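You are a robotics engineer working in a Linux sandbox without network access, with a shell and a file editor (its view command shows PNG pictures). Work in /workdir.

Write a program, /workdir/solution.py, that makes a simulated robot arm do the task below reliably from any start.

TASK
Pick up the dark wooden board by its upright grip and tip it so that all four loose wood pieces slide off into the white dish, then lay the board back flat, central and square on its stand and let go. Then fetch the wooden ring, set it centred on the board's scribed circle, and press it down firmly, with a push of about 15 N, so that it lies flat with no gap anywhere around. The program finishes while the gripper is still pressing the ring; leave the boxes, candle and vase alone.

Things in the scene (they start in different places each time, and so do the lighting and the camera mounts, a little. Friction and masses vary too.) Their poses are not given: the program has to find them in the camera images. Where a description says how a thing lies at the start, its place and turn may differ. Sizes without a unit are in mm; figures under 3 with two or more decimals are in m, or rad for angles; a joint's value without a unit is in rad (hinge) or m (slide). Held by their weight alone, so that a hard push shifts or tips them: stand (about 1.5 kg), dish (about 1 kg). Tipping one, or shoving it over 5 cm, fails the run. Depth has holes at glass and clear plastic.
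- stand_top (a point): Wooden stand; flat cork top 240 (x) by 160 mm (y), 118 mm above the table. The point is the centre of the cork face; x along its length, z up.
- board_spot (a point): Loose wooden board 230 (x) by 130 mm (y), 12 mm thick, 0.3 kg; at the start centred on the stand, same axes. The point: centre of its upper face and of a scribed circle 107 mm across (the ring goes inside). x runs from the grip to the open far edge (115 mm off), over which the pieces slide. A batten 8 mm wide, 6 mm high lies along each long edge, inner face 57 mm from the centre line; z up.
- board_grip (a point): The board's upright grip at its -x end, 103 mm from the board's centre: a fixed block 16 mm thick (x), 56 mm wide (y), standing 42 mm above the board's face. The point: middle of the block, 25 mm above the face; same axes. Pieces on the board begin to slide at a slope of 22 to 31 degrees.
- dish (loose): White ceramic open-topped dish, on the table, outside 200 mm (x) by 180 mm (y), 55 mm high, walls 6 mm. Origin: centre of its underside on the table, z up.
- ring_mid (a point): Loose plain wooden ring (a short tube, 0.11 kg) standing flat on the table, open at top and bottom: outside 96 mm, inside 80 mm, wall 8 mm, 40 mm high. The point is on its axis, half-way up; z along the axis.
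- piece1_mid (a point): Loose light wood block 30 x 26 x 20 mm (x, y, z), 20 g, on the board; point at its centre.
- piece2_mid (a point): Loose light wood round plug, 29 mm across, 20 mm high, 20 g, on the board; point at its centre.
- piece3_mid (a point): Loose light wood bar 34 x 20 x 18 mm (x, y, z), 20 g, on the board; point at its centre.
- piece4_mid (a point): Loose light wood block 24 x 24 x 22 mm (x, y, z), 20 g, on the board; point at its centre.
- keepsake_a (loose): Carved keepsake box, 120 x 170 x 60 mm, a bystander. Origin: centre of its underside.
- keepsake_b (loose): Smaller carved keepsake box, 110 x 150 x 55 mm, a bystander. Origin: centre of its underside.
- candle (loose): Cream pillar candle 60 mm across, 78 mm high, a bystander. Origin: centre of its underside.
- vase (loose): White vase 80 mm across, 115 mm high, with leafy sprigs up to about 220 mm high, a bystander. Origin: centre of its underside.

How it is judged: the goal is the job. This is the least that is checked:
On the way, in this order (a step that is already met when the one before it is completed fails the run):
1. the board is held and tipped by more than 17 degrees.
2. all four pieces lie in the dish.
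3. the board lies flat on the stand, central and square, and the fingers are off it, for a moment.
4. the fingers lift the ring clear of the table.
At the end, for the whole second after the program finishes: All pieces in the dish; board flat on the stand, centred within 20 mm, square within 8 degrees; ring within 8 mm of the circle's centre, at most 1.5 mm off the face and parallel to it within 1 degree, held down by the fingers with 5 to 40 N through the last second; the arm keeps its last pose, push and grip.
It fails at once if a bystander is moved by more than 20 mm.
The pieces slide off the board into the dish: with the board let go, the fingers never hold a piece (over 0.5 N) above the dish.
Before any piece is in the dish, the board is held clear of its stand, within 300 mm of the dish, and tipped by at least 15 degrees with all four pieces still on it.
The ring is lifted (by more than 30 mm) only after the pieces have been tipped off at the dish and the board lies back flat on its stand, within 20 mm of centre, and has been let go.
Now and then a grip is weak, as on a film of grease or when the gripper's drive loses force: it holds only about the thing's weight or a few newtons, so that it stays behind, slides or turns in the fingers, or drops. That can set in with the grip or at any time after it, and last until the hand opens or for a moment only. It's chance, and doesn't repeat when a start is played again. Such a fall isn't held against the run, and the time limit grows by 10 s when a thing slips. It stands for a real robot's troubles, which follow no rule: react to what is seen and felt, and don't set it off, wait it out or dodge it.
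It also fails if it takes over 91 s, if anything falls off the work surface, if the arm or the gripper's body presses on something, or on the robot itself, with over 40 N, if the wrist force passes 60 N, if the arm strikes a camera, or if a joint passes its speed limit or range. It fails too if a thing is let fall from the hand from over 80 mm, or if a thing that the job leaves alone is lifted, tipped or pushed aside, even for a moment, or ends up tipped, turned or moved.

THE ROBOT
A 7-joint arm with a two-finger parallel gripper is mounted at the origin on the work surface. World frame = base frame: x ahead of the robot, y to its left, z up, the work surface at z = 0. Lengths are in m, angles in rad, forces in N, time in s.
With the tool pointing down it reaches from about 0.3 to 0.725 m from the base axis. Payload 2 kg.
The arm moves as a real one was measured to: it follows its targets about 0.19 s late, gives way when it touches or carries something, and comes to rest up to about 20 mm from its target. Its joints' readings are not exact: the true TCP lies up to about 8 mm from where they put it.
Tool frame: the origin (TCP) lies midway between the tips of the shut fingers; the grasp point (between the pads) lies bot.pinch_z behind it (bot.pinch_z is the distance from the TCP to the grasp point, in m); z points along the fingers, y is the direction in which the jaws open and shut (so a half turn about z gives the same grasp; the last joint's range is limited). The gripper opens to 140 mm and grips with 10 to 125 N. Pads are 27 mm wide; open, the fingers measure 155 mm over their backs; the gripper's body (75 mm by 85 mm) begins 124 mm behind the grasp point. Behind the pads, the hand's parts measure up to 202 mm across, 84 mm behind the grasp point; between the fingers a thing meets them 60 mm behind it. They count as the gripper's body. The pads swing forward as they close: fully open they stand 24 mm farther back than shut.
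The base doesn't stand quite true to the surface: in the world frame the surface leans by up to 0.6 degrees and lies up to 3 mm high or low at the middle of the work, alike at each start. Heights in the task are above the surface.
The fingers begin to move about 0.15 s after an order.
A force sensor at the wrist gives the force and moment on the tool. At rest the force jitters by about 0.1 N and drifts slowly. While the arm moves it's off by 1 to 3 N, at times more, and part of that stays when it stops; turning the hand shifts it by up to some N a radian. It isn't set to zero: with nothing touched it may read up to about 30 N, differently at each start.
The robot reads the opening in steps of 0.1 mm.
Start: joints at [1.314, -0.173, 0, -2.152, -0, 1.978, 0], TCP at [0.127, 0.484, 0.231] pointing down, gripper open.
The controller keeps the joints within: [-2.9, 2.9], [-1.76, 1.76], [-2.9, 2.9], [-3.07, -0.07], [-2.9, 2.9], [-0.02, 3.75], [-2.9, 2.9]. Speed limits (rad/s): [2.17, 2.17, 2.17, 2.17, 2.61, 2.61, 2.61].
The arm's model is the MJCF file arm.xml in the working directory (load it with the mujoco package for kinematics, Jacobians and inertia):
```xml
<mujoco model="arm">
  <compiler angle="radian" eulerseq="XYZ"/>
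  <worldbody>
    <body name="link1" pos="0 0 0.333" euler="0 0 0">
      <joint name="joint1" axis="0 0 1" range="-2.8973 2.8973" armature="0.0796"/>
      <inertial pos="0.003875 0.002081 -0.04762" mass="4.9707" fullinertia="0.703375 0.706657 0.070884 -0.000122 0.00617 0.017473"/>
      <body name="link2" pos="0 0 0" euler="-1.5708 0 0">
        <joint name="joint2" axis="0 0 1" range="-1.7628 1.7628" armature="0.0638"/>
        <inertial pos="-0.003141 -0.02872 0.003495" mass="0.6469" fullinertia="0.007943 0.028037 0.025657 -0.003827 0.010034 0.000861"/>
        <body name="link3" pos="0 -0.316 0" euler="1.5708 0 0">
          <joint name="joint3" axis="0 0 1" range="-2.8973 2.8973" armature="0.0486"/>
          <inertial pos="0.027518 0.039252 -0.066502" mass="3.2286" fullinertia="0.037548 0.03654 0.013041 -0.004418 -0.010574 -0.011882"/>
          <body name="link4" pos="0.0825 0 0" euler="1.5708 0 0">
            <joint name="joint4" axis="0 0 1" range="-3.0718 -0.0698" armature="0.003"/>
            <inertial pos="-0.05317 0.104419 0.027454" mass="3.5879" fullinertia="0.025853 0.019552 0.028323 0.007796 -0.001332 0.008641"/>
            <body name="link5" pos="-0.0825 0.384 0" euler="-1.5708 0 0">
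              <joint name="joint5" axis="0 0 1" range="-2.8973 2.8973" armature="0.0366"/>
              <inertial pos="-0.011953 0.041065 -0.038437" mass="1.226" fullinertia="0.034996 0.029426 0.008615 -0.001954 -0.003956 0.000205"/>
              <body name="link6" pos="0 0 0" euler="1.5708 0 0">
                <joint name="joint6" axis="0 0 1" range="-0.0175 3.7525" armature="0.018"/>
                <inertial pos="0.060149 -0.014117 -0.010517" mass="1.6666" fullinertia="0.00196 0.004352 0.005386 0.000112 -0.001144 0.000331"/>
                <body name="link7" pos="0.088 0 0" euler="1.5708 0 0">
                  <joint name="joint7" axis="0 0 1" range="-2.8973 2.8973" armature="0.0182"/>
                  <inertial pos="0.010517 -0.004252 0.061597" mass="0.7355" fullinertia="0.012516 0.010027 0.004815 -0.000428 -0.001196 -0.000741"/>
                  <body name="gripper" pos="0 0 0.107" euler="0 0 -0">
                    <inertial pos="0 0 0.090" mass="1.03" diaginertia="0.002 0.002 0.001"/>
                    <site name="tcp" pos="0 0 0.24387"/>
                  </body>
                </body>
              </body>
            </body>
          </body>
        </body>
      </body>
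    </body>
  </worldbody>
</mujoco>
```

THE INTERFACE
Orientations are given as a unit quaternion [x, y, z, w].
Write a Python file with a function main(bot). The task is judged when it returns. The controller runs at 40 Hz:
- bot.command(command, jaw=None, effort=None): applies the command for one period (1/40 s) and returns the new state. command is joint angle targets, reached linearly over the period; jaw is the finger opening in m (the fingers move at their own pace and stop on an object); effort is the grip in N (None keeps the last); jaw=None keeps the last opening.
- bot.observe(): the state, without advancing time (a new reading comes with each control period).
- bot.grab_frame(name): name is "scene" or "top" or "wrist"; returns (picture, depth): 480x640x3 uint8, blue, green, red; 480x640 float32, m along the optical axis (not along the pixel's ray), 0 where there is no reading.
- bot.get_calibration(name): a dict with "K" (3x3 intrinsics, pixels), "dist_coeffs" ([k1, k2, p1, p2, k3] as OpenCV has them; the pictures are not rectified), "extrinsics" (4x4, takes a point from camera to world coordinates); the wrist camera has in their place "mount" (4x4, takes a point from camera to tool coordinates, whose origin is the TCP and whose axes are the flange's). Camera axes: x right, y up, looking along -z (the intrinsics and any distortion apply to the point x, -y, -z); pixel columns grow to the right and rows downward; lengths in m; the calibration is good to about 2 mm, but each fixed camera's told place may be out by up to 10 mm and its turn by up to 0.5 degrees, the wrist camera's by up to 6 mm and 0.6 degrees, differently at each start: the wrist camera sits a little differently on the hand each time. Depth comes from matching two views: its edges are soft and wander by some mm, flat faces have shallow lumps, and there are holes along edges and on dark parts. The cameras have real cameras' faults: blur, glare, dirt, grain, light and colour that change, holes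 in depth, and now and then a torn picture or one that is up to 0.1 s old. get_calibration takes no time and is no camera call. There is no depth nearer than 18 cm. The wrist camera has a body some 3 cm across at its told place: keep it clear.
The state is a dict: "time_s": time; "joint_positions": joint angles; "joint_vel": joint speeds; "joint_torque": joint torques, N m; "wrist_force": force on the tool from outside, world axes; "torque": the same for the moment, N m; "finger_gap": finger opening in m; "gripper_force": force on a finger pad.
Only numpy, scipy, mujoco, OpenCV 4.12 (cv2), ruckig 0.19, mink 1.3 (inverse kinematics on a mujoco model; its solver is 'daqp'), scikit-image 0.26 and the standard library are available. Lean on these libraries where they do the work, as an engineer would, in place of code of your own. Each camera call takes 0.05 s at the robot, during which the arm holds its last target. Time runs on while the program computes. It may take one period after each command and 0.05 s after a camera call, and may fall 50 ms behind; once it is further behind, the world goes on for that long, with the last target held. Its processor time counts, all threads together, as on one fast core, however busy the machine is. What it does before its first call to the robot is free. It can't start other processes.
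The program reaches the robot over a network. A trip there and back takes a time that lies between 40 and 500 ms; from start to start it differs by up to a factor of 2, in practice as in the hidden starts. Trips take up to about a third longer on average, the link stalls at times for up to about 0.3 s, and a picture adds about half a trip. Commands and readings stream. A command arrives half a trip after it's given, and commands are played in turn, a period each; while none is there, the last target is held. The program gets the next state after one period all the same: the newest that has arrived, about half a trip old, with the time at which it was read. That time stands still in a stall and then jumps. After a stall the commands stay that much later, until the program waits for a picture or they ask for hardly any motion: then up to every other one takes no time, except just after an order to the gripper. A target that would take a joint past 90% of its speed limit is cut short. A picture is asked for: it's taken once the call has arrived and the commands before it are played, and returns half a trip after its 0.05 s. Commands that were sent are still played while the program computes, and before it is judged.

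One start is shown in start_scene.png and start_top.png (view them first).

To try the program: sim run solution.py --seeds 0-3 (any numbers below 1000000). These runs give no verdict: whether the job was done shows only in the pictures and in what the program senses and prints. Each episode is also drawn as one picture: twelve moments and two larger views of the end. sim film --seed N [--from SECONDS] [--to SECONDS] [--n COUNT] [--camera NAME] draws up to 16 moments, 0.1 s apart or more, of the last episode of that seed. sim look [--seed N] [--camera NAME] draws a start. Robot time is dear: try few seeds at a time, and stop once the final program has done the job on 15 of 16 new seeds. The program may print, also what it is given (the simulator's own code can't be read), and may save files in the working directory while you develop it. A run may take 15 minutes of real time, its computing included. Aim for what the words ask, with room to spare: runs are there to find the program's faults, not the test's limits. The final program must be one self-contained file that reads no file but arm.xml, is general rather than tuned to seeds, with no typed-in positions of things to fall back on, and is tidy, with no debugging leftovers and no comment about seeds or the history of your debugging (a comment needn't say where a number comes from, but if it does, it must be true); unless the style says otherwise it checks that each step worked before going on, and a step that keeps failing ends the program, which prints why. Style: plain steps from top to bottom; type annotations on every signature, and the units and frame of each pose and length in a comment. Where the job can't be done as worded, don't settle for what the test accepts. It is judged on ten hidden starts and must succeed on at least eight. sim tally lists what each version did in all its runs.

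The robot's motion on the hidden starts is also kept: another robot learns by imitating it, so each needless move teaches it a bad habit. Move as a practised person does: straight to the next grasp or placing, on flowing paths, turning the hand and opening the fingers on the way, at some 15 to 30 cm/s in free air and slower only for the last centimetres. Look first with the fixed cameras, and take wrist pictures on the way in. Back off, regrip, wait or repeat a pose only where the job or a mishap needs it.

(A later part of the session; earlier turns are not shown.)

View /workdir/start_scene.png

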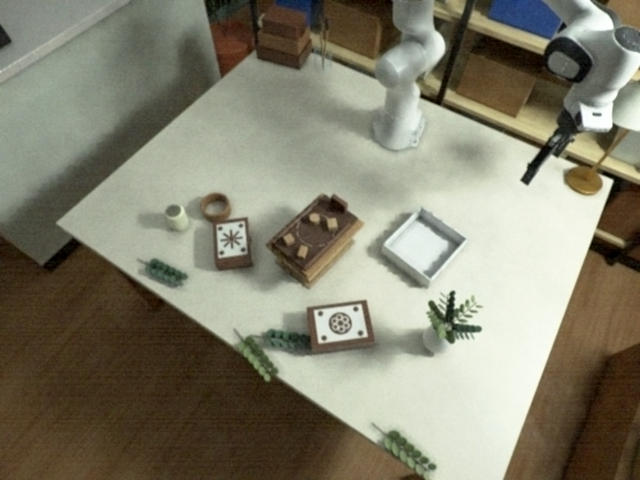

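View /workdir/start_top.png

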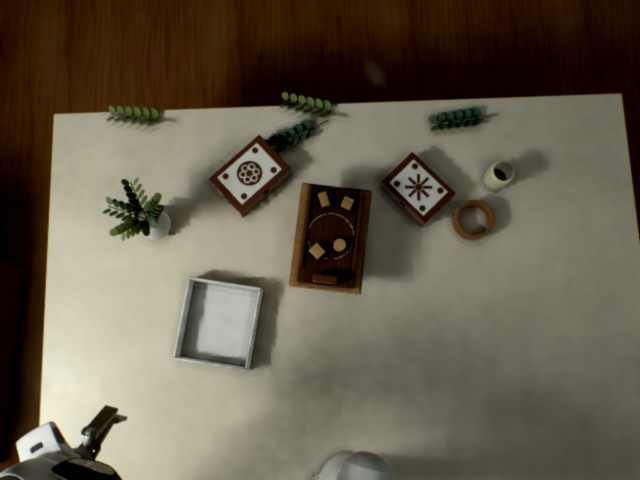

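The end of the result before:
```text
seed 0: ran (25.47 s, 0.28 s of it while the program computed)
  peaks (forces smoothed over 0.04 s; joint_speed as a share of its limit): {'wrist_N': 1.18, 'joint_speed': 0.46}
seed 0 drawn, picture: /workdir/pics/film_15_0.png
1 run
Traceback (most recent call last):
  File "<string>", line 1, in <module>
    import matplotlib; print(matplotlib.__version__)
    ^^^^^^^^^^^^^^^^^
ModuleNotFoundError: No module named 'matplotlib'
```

```bash
cd /workdir; python - <<'E'
import pickle,numpy as np,cv2,mujoco
np.set_printoptions(precision=1,suppress=True,linewidth=220)
d=pickle.load(open('data/exp1.pkl','rb'));M=mujoco.MjModel.from_xml_path('arm.xml');D=mujoco.MjData(M)
def fk(q): D.qpos[:]=q;mujoco.mj_kinematics(M,D);return D.site_xpos[0].copy()
for q,s in d['L'][::8]:
    print(f"{s['time_s']:.2f}",fk(q)*1e3,(fk(s['joint_positions'])-fk(q))*1e3,(s['joint_positions']-q)*1e3,s['wrist_force'],s['torque']*100,round(s['finger_gap']*1e3,1))
ims=[]
for (im,z),s in d['F']:
    c=cv2.applyColorMap(np.clip((z-.17)/.2*255,0,255).astype(np.uint8),cv2.COLORMAP_TURBO);c[z==0]=0
    ims.append(np.vstack([im,c]))
cv2.imwrite('dev/d.png',np.vstack([np.hstack(ims[:3]),np.hstack(ims[3:])]))
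E
```

View /workdir/dev/d.png

```text
0.78 [126.9 483.4 229.2] [-0.  0. -0.] [0. 0. 0. 0. 0. 0. 0.] [ 2.3  4.4 -7.5] [ 12.  -14.9  -6. ] 140.0
1.01 [128.2 481.9 229.2] [-1.3  1.5 -0. ] [ 3.2  3.4  0.   3.7  0.  -0.2  3. ] [ 2.4  4.4 -7.5] [ 10.8 -14.6  -5.4] 140.0
1.20 [134.5 474.3 229.2] [-7.6  8.9 -0.9] [19.5 22.1  0.  21.7  0.1 -1.4 18.1] [ 2.5  4.7 -7.9] [ 12.4 -15.1  -5.3] 113.5
1.38 [148.4 457.7 229.3] [-21.3  25.1  -1.5] [56.6 59.  -0.6 58.6  0.2 -3.  52.8] [ 2.1  4.8 -7.6] [ 13.5 -11.3  -4.8] 69.7
1.61 [170.8 431.  229.3] [-35.6  45.8  -4.8] [102.6 111.   -2.  103.9   0.4  -3.3 107.2] [ 2.2  5.5 -7.3] [ 15.7 -13.7  -4.2] 44.0
1.79 [201.  395.  229.4] [-52.   69.6  -6.5] [163.3 157.2  -3.5 142.4   0.7  -0.5 167.2] [ 1.2  5.5 -7.9] [22.1 -8.9 -4.6] 44.0
2.00 [237.5 351.4 229.5] [-62.7  86.8  -5.9] [219.3 168.6  -5.5 147.6   0.9   5.2 220. ] [ 2.   4.9 -7.3] [ 20.8 -10.3  -4.8] 44.0
2.17 [277.9 303.2 229.6] [-74.  103.4  -4.9] [283.7 155.4  -8.3 130.8   1.1  10.8 280.2] [ 1.1  5.  -7.4] [ 17.2 -12.5  -4.9] 44.0
2.39 [319.4 253.7 229.7] [-73.6 105.1  -4.3] [307.7  99.3 -11.4  77.5   1.1  12.3 301.8] [ 1.8  4.2 -8. ] [ 15.1 -13.6  -5.9] 44.0
2.58 [359.1 206.3 229.8] [-75.2 106.8  -4.2] [322.9  36.3 -13.2  21.7   0.9   8.7 315.5] [ 1.8  4.5 -7.1] [  9.9 -14.3  -5.6] 44.0
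2.81 [394.2 164.4 229.8] [-62.7  88.3  -4.1] [267.2 -26.4 -14.2 -32.7   0.7   2.9 261.6] [ 2.9  4.4 -7.7] [  5.2 -15.8  -5.8] 44.0
3.00 [422.6 130.6 229.9] [-58.8  73.   -4.2] [221.9 -73.9 -14.4 -75.7   0.4  -2.  218.2] [ 2.3  2.9 -6.7] [  6.1 -21.9  -5.8] 44.0
3.20 [442.8 106.4 230. ] [-53.2  52.4  -4.1] [ 162.9 -100.8  -14.5 -101.5    0.2   -4.6  161.9] [ 2.3  3.3 -7.5] [ -2.6 -14.9  -4.5] 44.0
3.40 [454.7  92.2 230. ] [-41.   35.1  -3.7] [110.6 -88.  -14.5 -91.    0.1  -3.4 111.8] [ 2.2  3.7 -6.9] [  2.6 -15.2  -6.8] 44.0
3.58 [459.4  86.6 230. ] [-28.2  20.7  -4.4] [ 70.2 -60.2 -14.5 -67.3   0.   -1.3  73.2] [ 3.   3.8 -7.6] [  2.5 -17.2  -5. ] 44.0
3.79 [460.   85.8 230. ] [-15.    6.5  -5.3] [ 32.9 -26.2 -14.5 -36.7   0.   -1.   37.8] [ 2.9  3.8 -7.3] [  1.9 -18.9  -5.4] 44.0
4.00 [460.   85.8 230. ] [-9.3  1.7 -5.4] [ 20.2 -10.9 -14.5 -22.1   0.   -1.   25.5] [ 2.3  4.6 -7.5] [  4.  -19.   -6.1] 44.0
4.18 [460.   85.8 230. ] [-8.2  1.5 -5.3] [ 19.5  -8.4 -14.5 -19.3   0.   -1.   24.4] [ 2.5  4.5 -7.5] [  8.3 -14.5  -5.6] 44.0
4.40 [460.   85.8 230. ] [-8.1  1.5 -5.1] [ 19.5  -8.4 -14.5 -19.    0.   -1.   24.4] [ 2.4  4.7 -7.4] [  7.8 -13.2  -4.1] 44.0
4.88 [460.   85.8 229.8] [-8.1  1.5 -5. ] [ 19.5  -8.5 -14.5 -18.7   0.   -1.4  24.4] [ 2.5  4.6 -7.4] [  7.2 -14.7  -5. ] 44.0
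5.05 [460.   85.8 224.7] [-8.1  1.5  0.1] [ 19.5 -11.8 -14.5  -8.7   0.  -14.8  24.4] [ 2.3  4.6 -7.4] [  8.  -14.6  -6.7] 44.0
5.28 [460.   85.8 211.9] [-8.1  1.5 12.8] [ 19.5 -20.8 -14.5  15.7   0.  -48.5  24.4] [ 2.4  4.4 -7.3] [  6.5 -13.9  -5.9] 44.0
5.47 [460.   85.8 197.9] [-6.6  1.8 23.8] [ 19.5 -24.8 -14.5  40.8   0.  -78.2  24.4] [ 2.3  4.4 -6.9] [  6.2 -12.8  -5.8] 44.0
5.68 [460.   85.8 190.6] [-3.7  2.4 19.1] [ 19.5 -13.  -14.5  40.7   0.  -67.2  24.4] [ 3.1  4.8 -6.6] [  6.3 -16.4  -5.7] 44.0
5.88 [460.   85.8 190. ] [-3.7  2.4  5.6] [ 19.5   2.3 -14.5  21.2   0.  -36.2  24.3] [ 2.8  4.1 -7.4] [  7.1 -16.2  -6. ] 44.0
6.05 [460.   85.8 190. ] [-4.1  2.3 -1.1] [ 19.5   9.4 -14.5  11.1   0.  -21.1  24.3] [ 2.5  4.5 -7.6] [  7.1 -15.2  -5.7] 44.0
6.27 [460.   85.8 190. ] [-3.8  2.3 -1.7] [ 19.5   9.9 -14.5   9.8   0.  -18.5  24.3] [ 2.5  4.4 -7.5] [  7.7 -15.9  -5.4] 44.0
6.48 [460.   85.8 190. ] [-3.7  2.3 -1.7] [ 19.5   9.9 -14.5   9.8   0.  -18.3  24.3] [ 2.5  4.6 -7.5] [  7.4 -17.1  -6.2] 44.0
6.97 [459.7  85.4 190. ] [-3.4  2.8 -1.7] [ 20.3  11.1 -14.5  10.9   0.  -18.2  25.4] [ 2.5  4.5 -7.5] [ 10.  -16.2  -5.9] 44.0
7.17 [455.3  79.3 190.7] [ 1.   8.9 -2.4] [ 31.5  28.2 -14.5  26.3   0.  -16.5  41.9] [ 2.6  4.6 -7.5] [  8.6 -15.3  -5.2] 44.0
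7.33 [442.8  61.9 192.6] [13.5 26.1 -4.3] [ 64.7  76.8 -14.5  68.7   0.  -10.3  89.1] [ 2.6  4.7 -7.5] [  9.7 -14.9  -4.9] 44.0
7.57 [420.7  31.2 196. ] [34.  50.  -9.7] [115.6 157.3 -14.4 129.3   0.    5.2 158.3] [ 3.1  5.4 -7.8] [ 15.4 -21.7  -7.8] 44.0
7.78 [390.1 -11.3 200.7] [ 55.6  72.2 -14.7] [177.5 230.3 -14.4 171.5   0.   34.9 239.4] [ 2.8  5.5 -7.7] [ 16.2 -22.6  -6.5] 44.0
7.96 [353.4 -62.2 206.3] [ 76.5  92.5 -16.9] [256.6 273.  -14.4 181.6   0.1  75.6 337.6] [ 2.8  5.6 -7.6] [ 14.8 -22.5  -5.7] 44.0
8.16 [ 314.3 -116.5  212.2] [ 85.4 101.3 -16.6] [327.7 256.9 -14.4 149.5   0.1  91.5 419.3] [ 1.7  4.8 -7.4] [ 11.7 -19.4  -5.9] 44.0
8.35 [ 276.7 -168.7  218. ] [ 86.5 102.6 -15.2] [377.4 191.7 -15.   93.9   0.1  81.5 472.4] [ 1.4  3.5 -6.5] [  7.  -16.1  -6. ] 44.0
8.54 [ 244.3 -213.8  222.9] [ 79.7  94.6 -13.5] [376.2  98.5 -16.7  31.3   0.1  54.6 465.2] [ 2.1  4.5 -7.7] [  6.4 -10.8  -4. ] 44.0
8.77 [ 219.9 -247.6  226.7] [ 60.2  69.9 -10.7] [288.3  13.3 -17.  -18.1   0.1  26.5 357.3] [ 3.1  4.3 -7.6] [ 2.7 -5.8 -4.6] 44.0
8.97 [ 205.  -268.3  228.9] [ 40.1  46.2 -10.3] [191.1 -19.9 -17.  -39.1   0.   19.1 240.1] [ 1.1  3.2 -6.7] [ 2.5  0.1 -4.5] 44.0
9.15 [ 198.8 -276.9  229.9] [ 22.2  30.  -10.7] [116.4 -30.9 -17.  -47.4   0.   17.6 148.8] [ 1.6  4.1 -7.3] [ 4.1  1.5 -3.4] 44.0
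9.37 [ 198. -278.  230.] [ 6.5 12.6 -7.8] [ 46.9 -25.7 -17.  -37.6   0.   17.3  61.5] [ 1.3  4.3 -7.4] [ 5.2  1.4 -4.2] 44.0
9.57 [ 198. -278.  230.] [ 1.8  5.8 -7. ] [ 23.9 -14.5 -17.  -28.    0.   17.3  30.9] [ 1.5  4.2 -7.3] [ 8.1 -2.2 -4.6] 44.0
9.76 [ 198. -278.  230.] [ 1.8  5.  -7.2] [ 22.3  -9.6 -17.  -25.1   0.   17.3  27.1] [ 1.6  4.4 -7.4] [ 9.2 -5.8 -4.6] 44.0
9.97 [ 198. -278.  230.] [ 1.8  4.9 -7.2] [ 22.3  -9.2 -17.  -24.8   0.   17.3  26.8] [ 1.4  4.5 -7.5] [10.4 -7.  -4.9] 44.0
10.16 [ 198. -278.  230.] [ 1.8  4.9 -7.2] [ 22.1  -9.4 -17.  -25.    0.3  17.5  26.4] [ 1.5  4.6 -7.4] [10.2 -5.5 -5.4] 44.0
10.37 [ 198. -278.  230.] [ 1.8  4.9 -7.2] [ 11.9 -19.  -17.  -32.9  11.8  23.9  12.4] [ 1.4  4.5 -7.3] [ 8.9 -6.6 -5. ] 44.0
10.57 [ 198. -278.  230.] [ 1.9  4.8 -7.1] [-22.3 -52.3 -17.  -60.3  49.5  47.  -33.7] [ 1.3  4.4 -7.4] [10.6 -3.9 -4. ] 44.0
10.73 [ 198. -278.  230.] [ 2.2  4.  -7.2] [ -80.1 -111.2  -14.  -107.9  108.1   92.8 -109.5] [ 1.6  4.4 -7.4] [10.6 -9.8 -5.7] 44.0
10.97 [ 198. -278.  230.] [-1.7  2.5 -7.5] [-132.4 -172.7   -7.6 -154.4  140.3  138.6 -183.2] [ 1.1  4.6 -7.5] [  9.2 -14.5  -5.3] 44.0
11.18 [ 198. -278.  230.] [-3.   4.  -7.3] [-140.9 -220.9   -6.7 -186.8  139.1  172.3 -189.4] [ 0.4  4.7 -7.5] [ 10.2 -35.7  -6.2] 44.0
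11.38 [ 198. -278.  230.] [-3.   5.8 -7.3] [-124.1 -238.5   -6.  -196.5  119.5  185.5 -162.7] [ 1.2  4.1 -7.1] [  9.7 -64.1  -7.6] 44.0
11.57 [ 198. -278.  230.] [-2.8  6.4 -7.9] [ -97.2 -220.5   -5.8 -181.9   94.3  175.2 -126.9] [ 1.1  4.7 -7.1] [  7.2 -90.1 -10.8] 44.0
11.78 [ 198. -278.  230.] [-1.8  6.1 -9.4] [ -62.5 -160.8   -5.5 -139.5   65.5  137.9  -86.1] [ 1.4  4.2 -6.8] [   6.2 -116.8  -12.5] 44.0
11.97 [ 198. -278.  230.] [ -1.1   5.4 -10.7] [-33.8 -92.   -5.5 -90.9  41.9  92.7 -54.7] [ 1.8  4.2 -7.4] [   3.1 -134.6  -12.3] 44.0
12.15 [ 198. -278.  230.] [ -0.    4.6 -11.7] [-16.  -40.7  -5.5 -54.1  27.5  59.2 -36. ] [ 1.9  4.5 -7.4] [   1.4 -145.3  -13.4] 44.0
12.37 [ 198. -278.  230.] [  1.    3.6 -11.9] [ -8.  -11.   -5.5 -31.1  20.7  40.1 -27.5] [ 1.4  4.8 -7.4] [   1.4 -149.4  -13.3] 44.0
12.57 [ 198. -278.  230.] [  1.1   3.2 -10.9] [ -7.8  -7.7  -5.5 -25.8  19.9  35.4 -27.2] [ 1.2  5.  -7.1] [   1.  -146.6  -14.1] 44.0
12.77 [ 198. -278.  230.] [  1.2   3.1 -10.5] [ -7.8  -7.7  -5.5 -24.7  19.9  34.3 -27.2] [ 1.3  4.6 -7. ] [   1.5 -147.   -13.3] 44.0
13.22 [ 198. -278.  230.] [  1.2   3.1 -10.4] [ -6.6  -4.5  -5.5 -22.5  18.9  31.8 -26. ] [ 1.3  4.7 -7. ] [   1.6 -147.1  -12.8] 44.0
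13.45 [ 198. -278.  230.] [  1.2   3.1 -10.4] [  9.6  36.4  -5.5   6.6   5.4   0.2 -10. ] [ 1.2  4.7 -7. ] [   2.  -148.2  -14.2] 44.0
13.65 [ 198. -278.  230.] [  1.3   3.1 -10.3] [ 53.9 136.3  -5.5  78.7 -31.6 -77.1  35.6] [ 1.3  4.7 -7.4] [   0.3 -150.9  -14.4] 44.0
13.84 [ 198. -278.  230.] [ 3.1 -0.2 -6.6] [ 121.7  257.8   -5.4  178.6  -95.2 -175.1  118.5] [ 1.5  4.4 -7.3] [   2.9 -146.9  -12.4] 44.0
14.03 [ 198. -278.  230.] [ 6.9 -3.9 -4.3] [ 173.7  321.8   -5.4  240.3 -150.  -217.1  203.8] [ 1.6  4.3 -7.4] [   3.7 -133.2  -13.1] 44.0
14.24 [ 198. -278.  230.] [ 4.5 -5.2 -0.5] [ 174.9  278.6   -7.7  221.2 -167.4 -188.3  222.9] [ 1.4  4.4 -7.1] [  2.2 -88.3 -10.3] 44.0
14.44 [ 198. -278.  230.] [ 2.8 -3.2  0.5] [ 131.3  190.6   -9.   156.9 -130.8 -125.2  175.6] [ 1.4  4.8 -7.8] [  2.3 -55.7  -8.1] 44.0
14.63 [ 198. -278.  230.] [-0.9 -1.1  0.2] [ 65.1  98.4  -9.6  82.5 -68.2 -67.5  93. ] [ 0.9  4.2 -7.3] [  3.4 -26.3  -4.5] 44.0
14.82 [ 200.  -275.8  230.2] [-4.8 -1.3 -1.2] [ 18.3  47.1  -9.6  37.1 -28.6 -33.7  32. ] [ 0.7  4.7 -7.2] [  5.6 -13.6  -5.4] 44.0
15.03 [ 209.7 -265.   231.1] [-14.8 -11.   -3.3] [-30.9  41.   -9.6  25.3 -19.6 -17.1 -29.9] [ 1.3  4.5 -7.3] [  6.9 -15.   -5.8] 62.1
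15.25 [ 230.3 -242.   233.1] [-34.  -32.5  -5.9] [-120.7   54.6   -9.3   27.3  -14.9   -5.4 -141.8] [ 1.   4.4 -7.1] [ 0.9 -6.9 -5. ] 118.4
15.44 [ 262.  -206.8  236.1] [-55.  -59.1  -8.3] [-227.4   50.8   -8.6   18.    -9.4    3.2 -289.7] [ 0.9  3.7 -7.1] [-3.6 -3.7 -3.5] 140.0
15.64 [ 302.6 -161.7  240. ] [-69.7 -80.9 -10.3] [-305.8    7.    -4.8  -17.    -7.1    1.8 -389.1] [ 2.   3.1 -7.5] [ 0.  -8.2 -3.8] 140.0
15.85 [ 348.4 -110.8  244.4] [-79.3 -91.8 -12.8] [-332.   -75.2   -0.5  -80.5   -5.6  -11.2 -426.4] [ 2.3  4.2 -7.4] [  2.3 -15.5  -5. ] 140.0
16.05 [394.7 -59.3 248.9] [-91.3 -94.2 -14.5] [-315.5 -180.7    1.3 -165.8   -5.   -26.5 -415.7] [ 1.7  3.4 -7.7] [ 8.8 -6.8 -4.3] 140.0
16.23 [437.  -12.3 252.9] [-95.4 -94.  -11.6] [-270.4 -256.2    1.5 -233.    -5.   -22.5 -372.1] [ 1.7  4.2 -8.4] [11.9 -7.  -4.1] 140.0
16.40 [471.2  25.8 256.2] [-92.5 -90.1  -9.9] [-220.  -281.1    1.5 -271.2   -4.9   -4.  -318.6] [ 0.7  3.8 -6.6] [12.8 -9.7 -4.9] 140.0
16.63 [494.7  51.9 258.5] [-67.5 -63.4  -8.4] [-129.2 -215.9    1.5 -229.3   -4.9   16.  -203.8] [ 3.6  6.1 -7.2] [ 25.9 -24.2  -7.9] 140.0
16.85 [506.9  65.6 259.7] [-46.5 -43.1  -8.6] [ -78.1 -146.5    1.5 -171.5   -4.9   22.  -132.8] [ 2.9  4.2 -7.1] [ 10.8 -15.1  -4.8] 140.0
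17.02 [510.4  69.4 260. ] [-27.  -24.6  -7.5] [ -41.2  -86.9    1.5 -111.2   -4.9   23.9  -78.8] [ 2.5  5.1 -6.5] [ 15.  -16.5  -4.6] 140.0
17.24 [510.4  69.5 260. ] [-9.  -8.4 -7.3] [-12.6 -29.7   1.5 -51.4  -4.9  23.9 -36. ] [ 2.8  4.6 -7.2] [ 14.6 -15.8  -4.5] 140.0
17.44 [510.4  69.5 260. ] [-2.4 -4.6 -7.4] [ -6.9  -9.6   1.5 -30.2  -4.9  23.9 -25.3] [ 2.5  4.4 -7.8] [ 10.3 -13.4  -4.9] 140.0
17.60 [510.4  69.5 260. ] [-1.3 -4.5 -6.9] [ -6.9  -7.8   1.5 -27.2  -4.9  23.9 -24.4] [ 2.3  4.4 -7.8] [  9.5 -10.1  -3.8] 140.0
17.82 [510.4  69.5 260. ] [-1.1 -4.4 -6.6] [ -6.9  -7.8   1.5 -26.5  -4.9  23.9 -24.2] [ 2.4  4.4 -7.6] [  8.3 -10.   -4.3] 140.0
18.32 [509.6  70.7 259.8] [-0.3 -5.7 -6.3] [ -9.5  -6.    1.5 -24.   -4.9  23.2 -24.9] [ 2.3  4.4 -7.6] [ 8.4 -9.1 -5. ] 140.0
18.50 [503.8  79.8 258. ] [  5.6 -14.8  -4.6] [-28.8   6.9   1.5  -5.5  -4.9  17.6 -30.8] [ 2.2  4.2 -7.5] [ 8.7 -9.4 -4.8] 140.0
18.73 [490.4 100.7 254.1] [ 18.9 -34.8  -0.7] [-72.5  34.1   1.5  33.6  -4.9   5.6 -45.3] [ 2.3  4.2 -7.5] [  3.5 -10.   -4. ] 140.0
18.92 [470.  132.4 248.2] [ 38.2 -59.2   5.3] [-130.1   68.8    1.5   85.3   -4.9  -11.4  -66.9] [ 3.   4.  -7.3] [ -0.7 -13.1  -5.8] 140.0
19.10 [445.4 170.7 240.9] [ 57.  -79.1   9.5] [-184.1   99.     1.5  128.5   -4.9  -30.6  -89.1] [ 2.7  3.6 -7.1] [  3.3 -19.7  -6.7] 140.0
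19.32 [420.3 209.9 233.6] [ 61.4 -84.1   9.3] [-206.1   99.1    1.5  130.4   -4.9  -49.6 -100.7] [ 2.3  3.6 -7.9] [  5.4 -21.7  -5.2] 140.0
19.52 [398.6 243.7 227.2] [ 54.8 -77.7   9.9] [-196.5   70.6    1.8  103.3   -4.9  -60.8  -98.7] [ 1.9  3.8 -7.4] [ 10.8 -18.2  -4.6] 140.0
19.70 [383.3 267.6 222.7] [ 46.6 -66.6   8.7] [-171.3   44.4    2.4   73.3   -4.9  -56.6  -88.4] [ 1.8  4.4 -8.1] [ 15.1 -16.4  -5.4] 140.0
19.91 [375.6 279.5 220.5] [ 29.4 -42.    3.7] [-108.8   28.8    2.6   44.3   -4.9  -42.3  -62.1] [ 1.   4.4 -7.5] [ 19.2 -14.3  -4.6] 140.0
20.12 [374. 282. 220.] [ 12.7 -17.9  -1.4] [-46.2  26.9   2.6  29.1  -4.9 -28.1 -36.3] [ 1.3  4.5 -7.5] [ 23.6 -12.6  -4.9] 140.0
20.28 [374.  282.  216.6] [ 5.2 -7.3  0.3] [-18.6  24.4   2.6  30.7  -4.9 -31.2 -25.6] [ 1.   4.6 -7.2] [ 20.9 -13.3  -5.3] 140.0
20.51 [374.  282.  194.8] [ 2.3 -3.2 21.4] [ -7.9   6.3   2.6  68.   -4.9 -85.8 -22.6] [ 1.4  4.6 -7.5] [ 15.8 -15.8  -6. ] 140.0
20.68 [374.  282.  155.5] [ 2.6 -3.  58.5] [  -7.9  -36.7    2.6  123.8   -4.9 -181.8  -22.6] [ 1.9  4.6 -7.1] [ 15.6 -16.9  -5. ] 140.0
20.91 [374.  282.  113.8] [ 1.8 -3.5 79.7] [  -7.9  -91.9    2.6  126.2   -4.9 -230.3  -22.6] [ 1.4  4.1 -7. ] [ 13.  -12.7  -5.1] 140.0
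21.11 [374.  282.   86.8] [ 0.9 -4.  67.7] [  -7.9 -101.5    2.6   86.1   -4.9 -197.8  -22.6] [ 2.7  4.8 -6.3] [ 14.4 -13.2  -5.5] 140.0
21.32 [374. 282.  80.] [-0.5 -4.8 29.5] [  -7.9  -49.3    2.6   36.    -4.9 -100.2  -22.6] [ 1.   5.  -8.3] [ 14.4 -14.5  -4.4] 140.0
21.52 [374. 282.  80.] [-1.4 -5.4  1.9] [ -7.9   1.1   2.6  12.3  -4.9 -31.7 -22.6] [ 0.8  5.  -8.4] [ 15.9 -15.7  -5.7] 140.0
21.72 [374. 282.  80.] [-0.9 -4.9 -3.5] [ -7.9  13.4   2.6  10.3  -4.9 -17.6 -22.6] [ 1.4  4.6 -7.6] [ 13.7 -14.4  -4.5] 140.0
21.92 [374. 282.  80.] [-0.4 -4.6 -3.4] [ -7.9  13.4   2.6  10.3  -4.9 -15.9 -22.6] [ 1.4  4.7 -7.2] [ 14.9 -15.7  -4.4] 140.0
22.54 [374.  282.   79.8] [-0.4 -4.5 -3.2] [ -7.9  13.    2.6  10.5  -4.9 -16.4 -22.6] [ 1.5  4.5 -7.4] [ 15.3 -16.1  -4.4] 140.0
22.75 [374. 282.  78.] [-0.4 -4.5 -1.4] [ -7.9   9.6   2.6  12.   -4.9 -21.3 -22.6] [ 1.5  4.8 -7.5] [ 15.  -14.9  -5. ] 140.0
22.97 [374. 282.  78.] [-0.1 -4.3 -1.3] [ -7.9   9.6   2.6  12.   -4.9 -20.3 -22.6] [ 1.2  4.5 -7.5] [ 14.7 -14.7  -4.2] 140.0
23.18 [374. 282.  76.] [ 0.  -4.2  0.7] [ -7.9   5.7   2.6  13.6  -4.9 -25.4 -22.6] [ 1.3  4.6 -7.3] [ 15.1 -14.3  -4. ] 140.0
23.37 [374. 282.  76.] [ 0.1 -4.2  0.6] [ -7.9   5.7   2.6  12.9  -4.9 -24.  -22.6] [ 1.6  4.7 -7. ] [ 14.3 -16.1  -3.9] 140.0
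23.57 [374.  282.   74.2] [-0.3 -4.4  1.5] [ -7.9   2.4   2.6  12.   -4.9 -26.1 -22.6] [ 1.6  4.6 -7.5] [ 14.7 -15.5  -6. ] 140.0
23.77 [374. 282.  74.] [-0.3 -4.5  1.6] [ -7.9   2.    2.6  11.8  -4.9 -26.3 -22.6] [ 1.4  4.6 -7.3] [ 15.3 -14.1  -5.2] 140.0
23.94 [374. 282.  74.] [-0.2 -4.4  0.6] [ -7.9   3.7   2.6  10.4  -4.9 -22.5 -22.6] [ 1.8  4.6 -7.3] [ 15.2 -16.2  -6.3] 140.0
```

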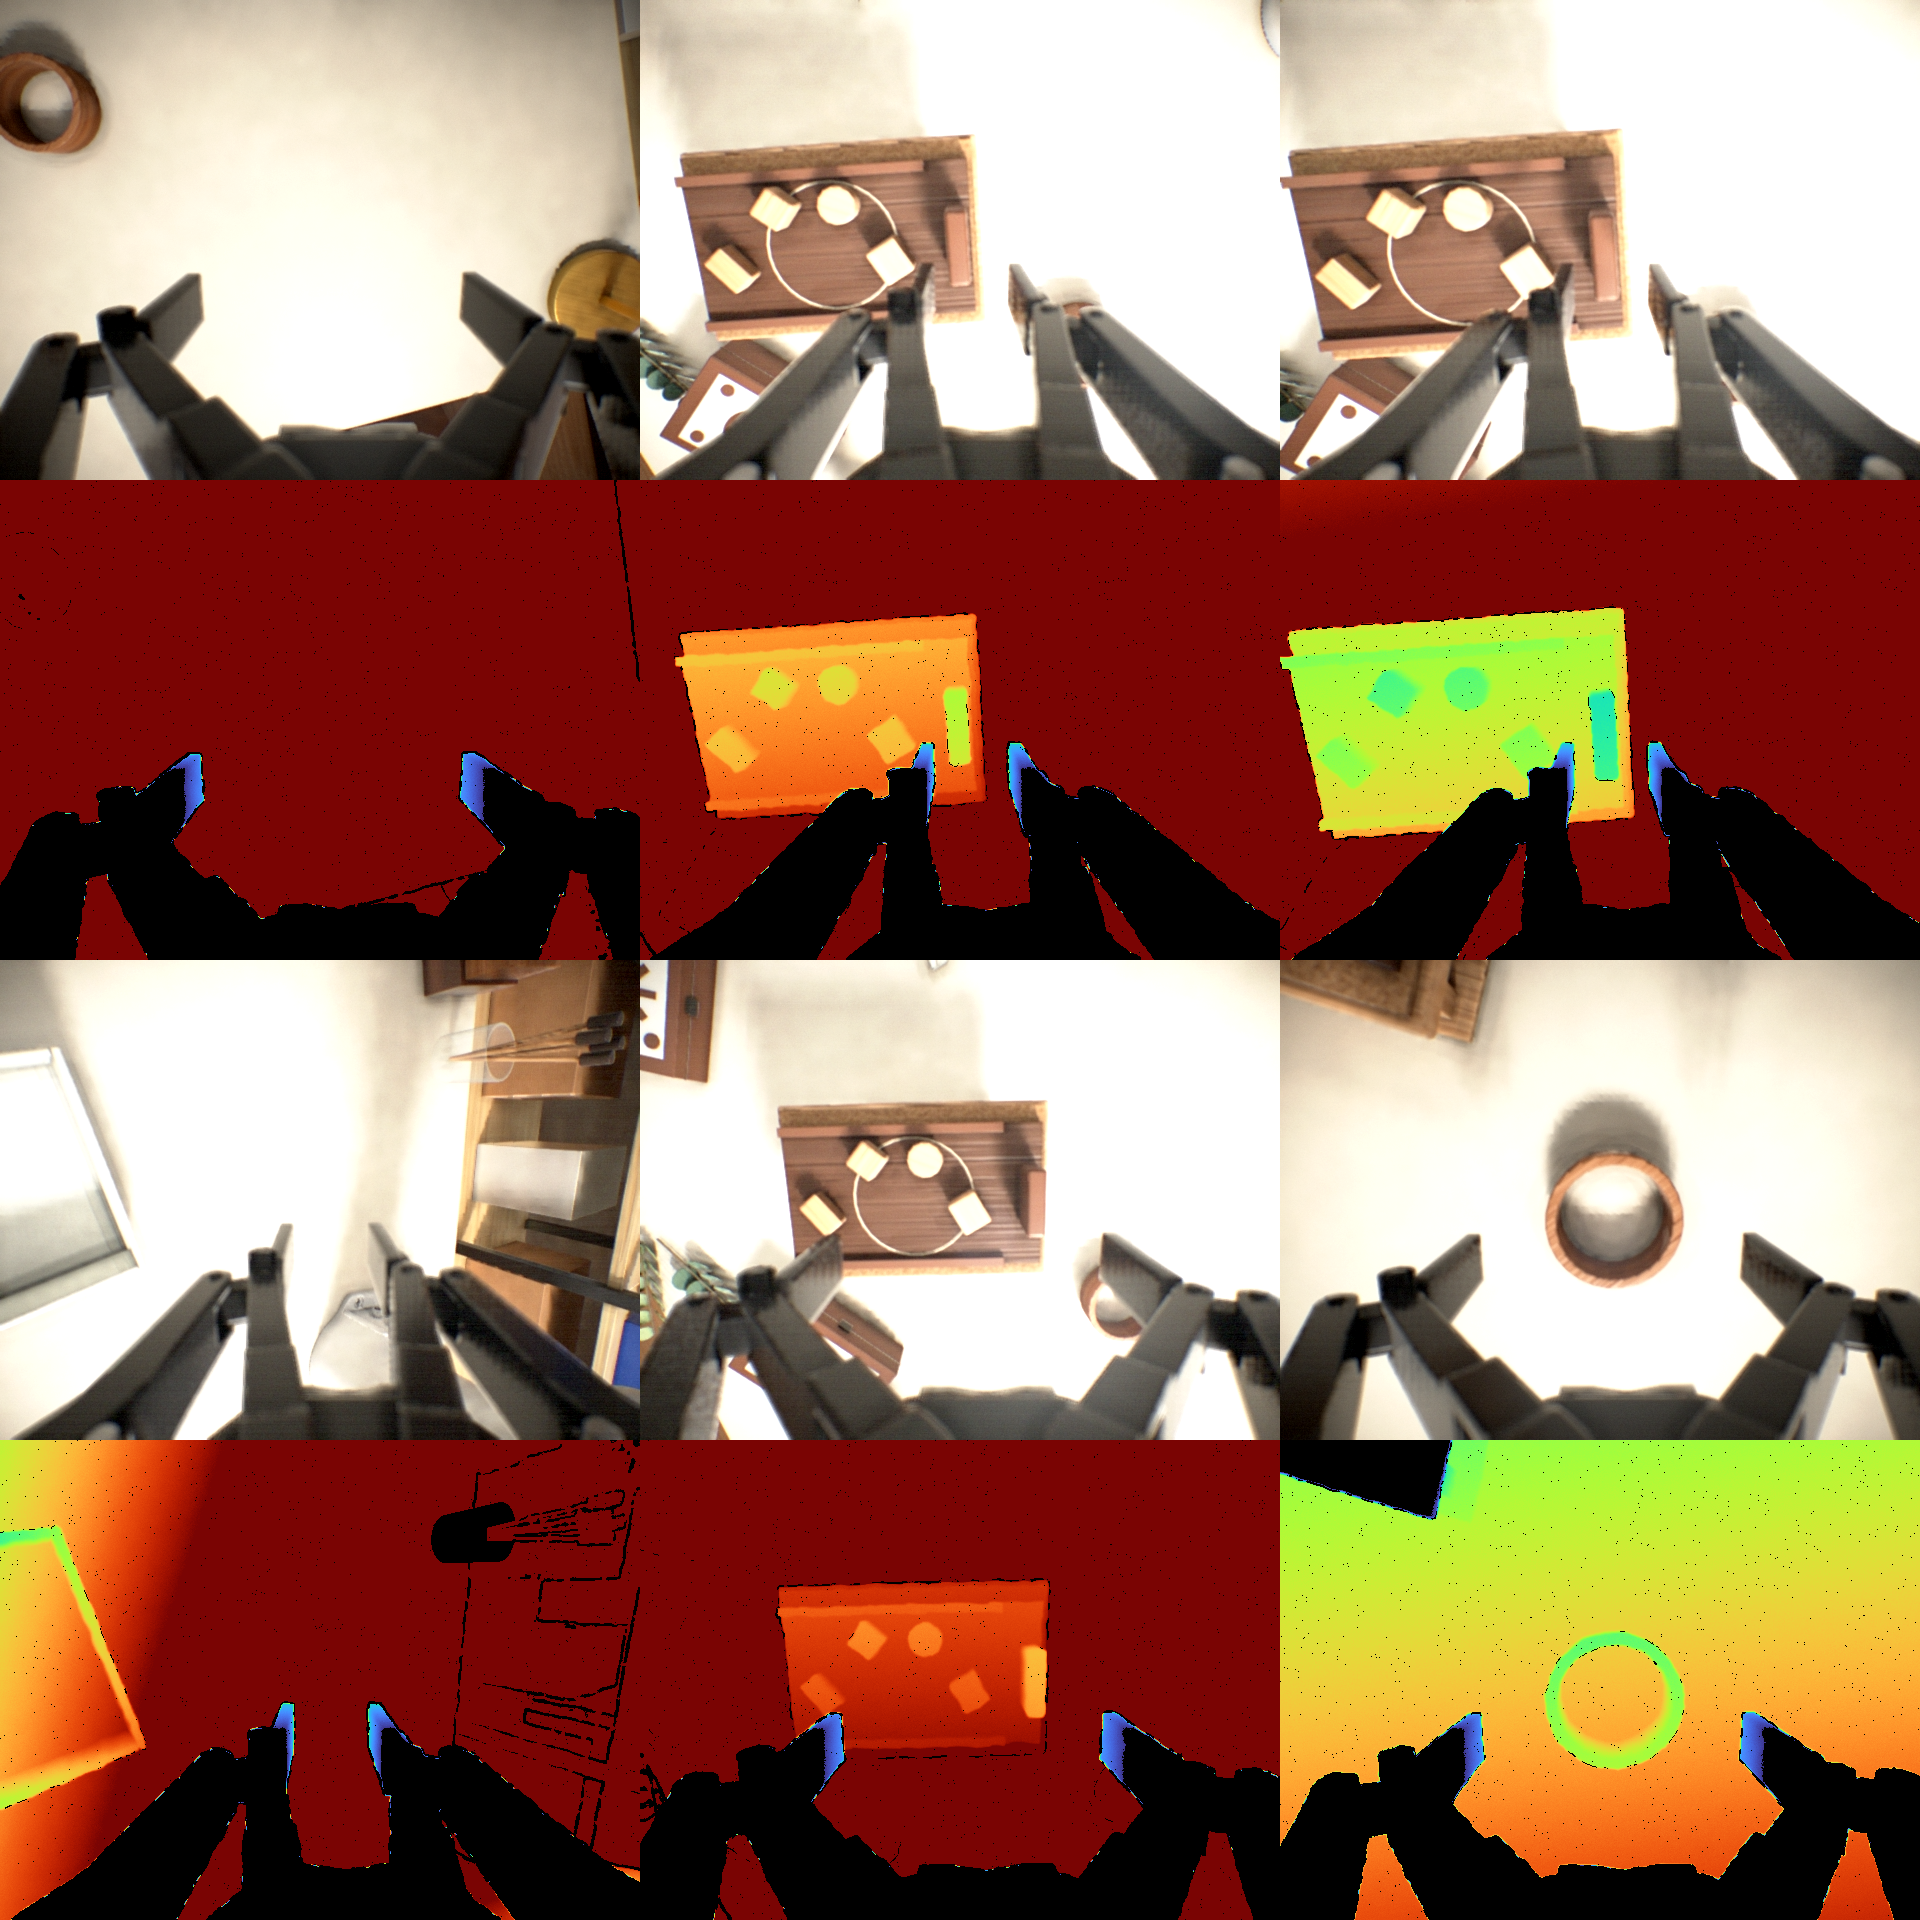

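```bash
cd /workdir; cat > dev/ident.py <<'E'
import pickle,numpy as np,mujoco
np.set_printoptions(precision=2,suppress=True,linewidth=220)
d=pickle.load(open('data/exp1.pkl','rb'));M=mujoco.MjModel.from_xml_path('arm.xml');D=mujoco.MjData(M)
L=d['L'];Qd=np.array([l[0] for l in L]);Q=np.array([l[1]['joint_positions'] for l in L]);V=np.array([l[1]['joint_vel'] for l in L]);T=np.array([l[1]['joint_torque'] for l in L])
t=np.array([l[1]['time_s'] for l in L]);print(np.diff(t)[:60]*1e3)
G=[];J=[];MM=[]
for q in Q:
    D.qpos[:]=q;mujoco.mj_forward(M,D);G.append(D.qfrc_bias.copy());a=np.zeros((3,7));b=a.copy();mujoco.mj_jac(M,D,a,b,D.xpos[8],8);J.append(np.vstack([a,b]))
G=np.array(G);J=np.array(J);R=T-G
for k in range(0,len(L),20):print(k,R[k],V[k],(Qd[k]-Q[k])*1e3)
sg=np.tanh(V/.01)
for j in range(7):
    m=abs(V[:,j])>.02
    if m.sum()>10: print(j,np.linalg.lstsq(np.c_[sg[m,j],V[m,j],np.ones(m.sum())],R[m,j],rcond=None)[0])
for lag in range(2,10):
    E=np.roll(Qd,lag,0)-Q;cols=[]
    for X in (E,-V):
        for j in range(7): c=np.zeros_like(X);c[:,j]=X[:,j];cols.append(c)
        for s in (slice(0,3),slice(3,6)): cols.append(np.einsum('nki,nkj,nj->ni',J[:,s],J[:,s],X))
    for j in range(7): c=np.zeros_like(X);c[:,j]=1;cols.append(c)
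    A=np.stack([c[10:].ravel() for c in cols],1);x=np.linalg.lstsq(A,R[10:].ravel(),rcond=None)[0];print(lag,np.std(A@x-R[10:].ravel()),x)
E
python dev/ident.py
```

```text
[16.7 25.  66.6 16.7 25.  25.  33.3 25.  25.   8.4 25.  25.  16.6 25.  25.  41.7 25.   0.  25.  25.  58.3 25.   0.  16.7 25.  25.  25.  25.  41.7 25.  41.6 25.  25.  25.  25.   0.  16.7 25.  41.7 25.  41.6 25.  16.7
 16.7 25.  41.6 25.  16.7  0.  25.  25.  50.  25.   8.3 16.7 25.  41.7 25.  33.3 25. ]
0 [-0.08 -0.68 -0.12  0.3   0.01  0.08 -0.  ] [-0. -0.  0. -0. -0.  0.  0.] [-0.   -0.01 -0.   -0.   -0.01 -0.01 -0.  ]
20 [-0.82 -0.79 -0.65 -0.06 -0.05 -0.   -0.06] [ 0.  0. -0. -0.  0.  0. -0.] [-35.05 -38.36  -0.01 -38.06  -0.14   2.19 -32.68]
40 [-1.95 -3.69 -1.36 -0.15 -0.34 -0.1  -0.58] [-0.24 -0.17 -0.01 -0.18  0.   -0.   -0.22] [-163.32 -157.2     3.52 -142.44   -0.69    0.51 -167.17]
60 [-1.34 -2.33 -0.7  -0.14 -0.42 -0.53 -0.58] [-0.63 -0.31 -0.01 -0.29  0.    0.   -0.61] [-289.14 -125.08   10.2  -101.41   -1.09  -12.18 -284.61]
80 [-0.69 -1.7  -0.18  0.02 -0.4  -0.34 -0.53] [-0.77  0.   -0.    0.    0.    0.   -0.74] [-267.2    26.44   14.19   32.71   -0.67   -2.87 -261.6 ]
100 [-0.38  0.06  0.37  1.89 -0.28  0.71 -0.51] [-0.44  0.2   0.    0.18  0.    0.01 -0.42] [-135.94   98.44   14.47   99.62   -0.13    4.75 -136.22]
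120 [-0.51 -0.91  0.66  1.87 -0.19  0.67 -0.52] [-0.11  0.12  0.    0.11  0.   -0.   -0.11] [-32.9   26.21  14.49  36.66  -0.01   1.04 -37.82]
140 [-0.99 -0.52  0.44  1.95 -0.21  0.59 -0.53] [ 0.  0.  0.  0.  0. -0. -0.] [-19.52   8.42  14.49  19.01  -0.01   1.03 -24.38]
160 [-1.   -0.53  0.45  1.97 -0.21  0.59 -0.54] [ 0. -0.  0. -0.  0. -0. -0.] [-19.52  11.84  14.49   8.66  -0.01  14.77 -24.36]
180 [-1.03  0.09  0.42 -0.56 -0.21  0.7  -0.54] [-0.    0.09 -0.   -0.07 -0.    0.15  0.  ] [-19.52  19.89  14.49 -45.38  -0.01  77.81 -24.36]
200 [-1.05 -1.14  0.4   0.52 -0.21  0.78 -0.54] [ 0.    0.02 -0.   -0.03 -0.    0.04 -0.  ] [-19.52  -9.41  14.49 -11.12  -0.01  21.12 -24.26]
220 [-1.03 -0.86  0.41  0.2  -0.22  0.74 -0.54] [-0. -0. -0. -0. -0. -0.  0.] [-19.53  -9.9   14.49  -9.82  -0.01  18.27 -24.26]
240 [-1.46 -1.25  0.1  -0.08 -0.24  0.66 -0.56] [-0.01 -0.    0.   -0.    0.    0.   -0.03] [-64.74 -76.78  14.46 -68.68  -0.02  10.29 -89.1 ]
260 [-1.85 -3.5  -0.55 -0.11 -0.32 -0.64 -0.57] [-0.37 -0.39 -0.   -0.34  0.    0.   -0.51] [-212.66 -253.55   14.41 -178.67   -0.05  -55.18 -283.38]
280 [-1.3  -1.74 -0.38  0.07 -0.43 -0.62 -0.56] [-0.83 -0.55 -0.01 -0.32  0.   -0.23 -1.07] [-377.39 -191.67   14.97  -93.95   -0.09  -81.51 -472.44]
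300 [-0.24 -1.    0.42  0.51 -0.36 -0.58 -0.47] [-0.83 -0.04  0.    0.    0.   -0.01 -1.01] [-244.1     8.14   16.98   30.1    -0.04  -20.46 -304.19]
320 [-0.25 -0.04  1.    2.02 -0.24 -0.08 -0.49] [-0.21  0.06 -0.    0.06 -0.    0.   -0.27] [-46.88  25.68  17.03  37.6   -0.   -17.34 -61.55]
340 [-0.87 -0.32  0.85  2.19 -0.27 -0.04 -0.53] [-0. -0. -0.  0. -0. -0. -0.] [-22.35   9.17  17.03  24.85  -0.01 -17.34 -26.9 ]
360 [-0.87 -0.31  0.85  2.18 -0.28 -0.05 -0.54] [-0. -0.  0. -0.  0.  0. -0.] [-11.87  18.98  17.05  32.93 -11.8  -23.86 -12.41]
380 [ 1.31  0.23  1.19  2.29 -0.91 -0.5   0.6 ] [ 0.08  0.13  0.03  0.11 -0.16 -0.1   0.02] [ 111.3   141.94    9.16  131.86 -127.99 -116.49  153.08]
400 [ 0.69  0.31  1.03  1.95 -0.9  -0.53  0.53] [ 0.36  0.5   0.    0.37 -0.33 -0.38  0.43] [ 124.13  238.46    6.02  196.45 -119.52 -185.45  162.73]
420 [ 0.45 -1.11  0.72  1.99 -0.96 -0.63  0.52] [ 0.18  0.44  0.    0.31 -0.15 -0.3   0.19] [  47.56  126.83    5.5   115.54  -53.12 -115.77   69.46]
440 [ 0.57 -1.24  0.63  2.05 -0.98 -0.71  0.53] [ 0.01  0.06 -0.    0.05 -0.01 -0.04  0.01] [  8.05  11.04   5.5   31.08 -20.7  -40.15  27.53]
460 [ 0.67 -0.69  0.68  1.93 -0.98 -0.69  0.53] [ 0.  0.  0.  0.  0.  0. -0.] [  7.77   7.63   5.5   24.65 -19.87 -34.16  27.18]
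480 [-0.73 -3.25 -0.19  2.   -0.49  0.14  0.38] [ 0.   -0.01 -0.   -0.   -0.   -0.   -0.  ] [ -53.86 -136.31    5.47  -78.73   31.56   77.1   -35.56]
500 [-0.54 -2.17 -0.07 -0.33  0.59  0.62 -0.53] [-0.38 -0.66 -0.02 -0.45  0.28  0.43 -0.4 ] [-178.47 -309.02    5.92 -237.83  162.55  206.69 -219.95]
520 [-0.31 -0.68  0.3   0.18  0.7   0.89 -0.5 ] [-0.29 -0.4   0.   -0.33  0.3   0.24 -0.38] [-65.09 -98.42   9.61 -82.54  68.24  67.46 -93.04]
540 [ 0.4  -2.03  0.9   0.32  0.74  0.92 -0.33] [-0.   -0.   -0.   -0.01  0.02  0.   -0.  ] [ 69.88 -47.94   9.66 -26.33  17.68  10.92  77.83]
560 [ 1.61 -1.96  1.5   0.28  0.76  0.04  0.59] [ 0.64 -0.06  0.02 -0.01  0.01  0.    0.78] [305.76  -7.01   4.77  17.01   7.11  -1.77 389.1 ]
580 [0.48 1.26 0.85 2.26 0.64 0.89 0.51] [ 0.91  0.24 -0.    0.25 -0.    0.07  1.14] [296.66 225.49  -1.45 203.21   4.98  27.62 398.63]
600 [-1.11 -1.23 -0.54  1.11  0.36  0.56  0.38] [0.46 0.59 0.   0.54 0.   0.01 0.61] [129.24 215.86  -1.51 229.34   4.94 -16.   203.79]
620 [-0.06 -1.28 -0.12  1.71  0.42 -0.01  0.5 ] [ 0.15  0.29  0.    0.31  0.   -0.    0.23] [ 28.13  62.88  -1.54  86.06   4.93 -23.94  59.59]
640 [ 0.47 -0.73  0.1   1.96  0.46 -0.33  0.53] [-0.    0.    0.    0.01 -0.    0.    0.  ] [  6.9    7.77  -1.54  27.16   4.93 -23.95  24.42]
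660 [ 0.47 -0.74  0.09  2.    0.45 -0.32  0.54] [ 0. -0. -0. -0. -0. -0. -0.] [ 16.25   1.36  -1.53  17.39   4.94 -21.21  26.95]
680 [ 1.63 -1.39  1.14 -0.03  0.59 -0.53  0.55] [ 0.14 -0.   -0.   -0.    0.    0.    0.04] [130.14 -68.8   -1.51 -85.31   4.94  11.36  66.93]
700 [ 0.84 -2.96  0.89  0.06  0.59  0.8   0.56] [ 0.46 -0.16  0.   -0.23 -0.    0.02  0.18] [ 203.75  -86.04   -1.56 -118.49    4.94   57.97  100.96]
720 [-0.19 -2.51 -0.06  0.2   0.49  0.74  0.53] [ 0.39 -0.02 -0.   -0.11  0.    0.09  0.16] [108.8  -28.76  -2.6  -44.3    4.93  42.29  62.14]
740 [ 0.11 -2.2  -0.26  0.07  0.43  0.73  0.52] [ 0.03  0.   -0.   -0.    0.    0.01  0.01] [  9.13 -18.11  -2.61 -44.28   4.93  50.52  22.63]
760 [ 0.39  1.32 -0.09 -1.02  0.44  0.68  0.5 ] [-0.    0.09  0.   -0.32  0.    0.44  0.  ] [   7.88   91.88   -2.6  -126.2     4.93  230.32   22.57]
780 [ 0.34 -2.38 -0.13  1.18  0.45  0.85  0.53] [ 0.    0.25 -0.   -0.11 -0.    0.33 -0.  ] [  7.88  20.75  -2.6  -20.55   4.93  59.25  22.57]
800 [ 0.33 -1.27 -0.13  0.29  0.44  0.72  0.53] [-0. -0. -0. -0. -0.  0. -0.] [  7.87 -13.4   -2.61 -10.3    4.93  15.93  22.57]
820 [ 0.34 -0.87 -0.12 -0.02  0.44  0.74  0.53] [ 0.    0.    0.   -0.   -0.    0.01  0.  ] [  7.88  -9.55  -2.61 -11.95   4.93  21.14  22.56]
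840 [ 0.33 -0.3  -0.13 -0.32  0.44  0.71  0.53] [-0.    0.   -0.   -0.01  0.    0.02  0.  ] [  7.88  -5.68  -2.61 -12.93   4.93  24.    22.57]
860 [ 0.32 -0.12 -0.13 -0.37  0.44  0.69  0.53] [-0.    0.01 -0.   -0.01  0.    0.03 -0.  ] [  7.88  -2.36  -2.6  -11.4    4.93  24.91  22.57]
0 [ 0.95 -0.31 -0.19]
1 [ 1.07 -0.23 -1.46]
2 [  1.23 -19.76   0.68]
3 [0.97 0.13 0.99]
4 [ 0.87 -0.28 -0.12]
5 [ 0.71 -0.13  0.08]
6 [ 0.55 -0.02 -0.  ]
2 0.43201442109091887 [10.4  15.48 47.44  9.1  17.55 10.46  5.67 62.64  1.24  3.41  3.94 -8.91  1.5   2.84  1.38  1.19 12.78  0.87 -0.13 -0.92 -0.02  0.8  -0.    0.17  0.03]
3 0.41486383674224425 [12.29 17.49 48.11 10.62 21.66 12.35  6.92 71.87  1.3   3.78  4.45 -9.21  2.03  3.87  1.86  1.48 14.24  0.88 -0.13 -0.88 -0.04  0.78 -0.    0.17  0.02]
4 0.3948518909722948 [14.52 19.86 49.04 12.45 26.66 14.54  8.43 83.18  1.35  4.16  5.01 -9.6   2.63  4.99  2.34  1.79 15.85  0.88 -0.14 -0.84 -0.05  0.75 -0.    0.17  0.02]
5 0.3721051903561511 [ 17.04  22.63  50.31  14.59  32.41  16.98  10.16  97.15   1.4    4.52   5.61 -10.1    3.29   6.1    2.8    2.08  17.61   0.88  -0.14  -0.78  -0.07   0.71  -0.     0.18   0.01]
6 0.34764455516141834 [ 19.63  25.83  51.97  17.05  38.41  19.54  12.   114.46   1.46   4.78   6.24 -10.75   3.99   7.01   3.17   2.33  19.48   0.88  -0.15  -0.72  -0.09   0.67  -0.     0.18   0.  ]
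7 0.32405878356516327 [ 21.85  29.41  54.07  19.72  43.8   22.01  13.77 135.74   1.6    4.82   6.84 -11.63   4.67   7.46   3.38   2.47  21.34   0.89  -0.16  -0.64  -0.12   0.62  -0.01   0.18  -0.  ]
8 0.3059587947359636 [ 23.02  33.22  56.66  22.37  47.63  24.16  15.22 161.12   1.84   4.55   7.36 -12.87   5.24   7.28   3.38   2.45  22.9    0.91  -0.17  -0.55  -0.16   0.56  -0.01   0.18  -0.01]
9 0.2992312251088131 [ 22.48  37.03  59.86  24.64  49.43  25.86  16.22 189.41   2.09   3.91   7.71 -14.63   5.59   6.47   3.15   2.28  23.66   0.92  -0.2   -0.46  -0.2    0.5   -0.01   0.18  -0.01]
```

```bash
cd /workdir; cat > dev/ident2.py <<'E'
exec(open('dev/ident.py').read().split('for k in range(0')[0])
m=np.array([k>16 and abs(Qd[k]-Qd[k-14]).max()<1e-4 and abs(V[k]).max()<.01 for k in range(len(Q))]);print(m.sum())
for body in (7,8,'tcp'):
  J=[]
  for q in Q:
    D.qpos[:]=q;mujoco.mj_forward(M,D);a=np.zeros((3,7));b=a.copy();mujoco.mj_jac(M,D,a,b,D.site_xpos[0] if body=='tcp' else D.xpos[body],8);J.append(np.vstack([a,b]))
  J=np.array(J)
  X=Qd-Q;cols=[]
  for j in range(7): c=np.zeros_like(X);c[:,j]=X[:,j];cols.append(c)
  for s in (slice(0,3),slice(3,6)): cols.append(np.einsum('nki,nkj,nj->ni',J[:,s],J[:,s],X))
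  for j in range(7): c=np.zeros_like(X);c[:,j]=1;cols.append(c)
  A=np.stack([c[m].ravel() for c in cols],1);x=np.linalg.lstsq(A,R[m].ravel(),rcond=None)[0];print(body,np.std(A@x-R[m].ravel()),x)
for j in range(7):
    for s in (1,-1):
        k=(s*V[:,j]>.01)&(s*V[:,j]<.15)
        if k.sum():print(j,s,np.percentile(R[k,j],[20,50,80]))
E
python dev/ident2.py
```

```text
[16.7 25.  66.6 16.7 25.  25.  33.3 25.  25.   8.4 25.  25.  16.6 25.  25.  41.7 25.   0.  25.  25.  58.3 25.   0.  16.7 25.  25.  25.  25.  41.7 25.  41.6 25.  25.  25.  25.   0.  16.7 25.  41.7 25.  41.6 25.  16.7
 16.7 25.  41.6 25.  16.7  0.  25.  25.  50.  25.   8.3 16.7 25.  41.7 25.  33.3 25. ]
93
7 0.08881636099515572 [ 49.71  14.35  29.47  40.76  34.02  20.54  10.65 242.42  13.46  -0.06  -0.21  -0.     0.27   0.     0.13  -0.02]
8 0.038370229697700126 [ 37.18  33.02  53.64  24.46  30.44  23.67   9.52 419.55  14.85  -0.12   0.14  -0.18  -0.09   0.02  -0.    -0.02]
tcp 0.12289122065834304 [54.57 23.61 26.02 52.97 31.38 19.26 14.77 84.98  8.34  0.1  -0.46  0.14  0.37  0.01  0.14 -0.01]
0 1 [0.08 0.41 1.36]
0 -1 [-1.85 -0.88 -0.52]
1 1 [-1.13 -0.41  0.18]
1 -1 [-3.52 -2.35 -1.74]
2 1 [1.18 1.3  1.59]
2 -1 [-1.07 -0.88 -0.61]
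3 1 [1.91 2.05 2.25]
3 -1 [-0.26  0.13  0.34]
4 1 [0.72 0.74 0.79]
4 -1 [-0.99 -0.98 -0.96]
5 1 [0.72 0.74 0.8 ]
5 -1 [-0.71 -0.69 -0.54]
6 1 [0.52 0.53 0.55]
6 -1 [-0.57 -0.53 -0.51]
```

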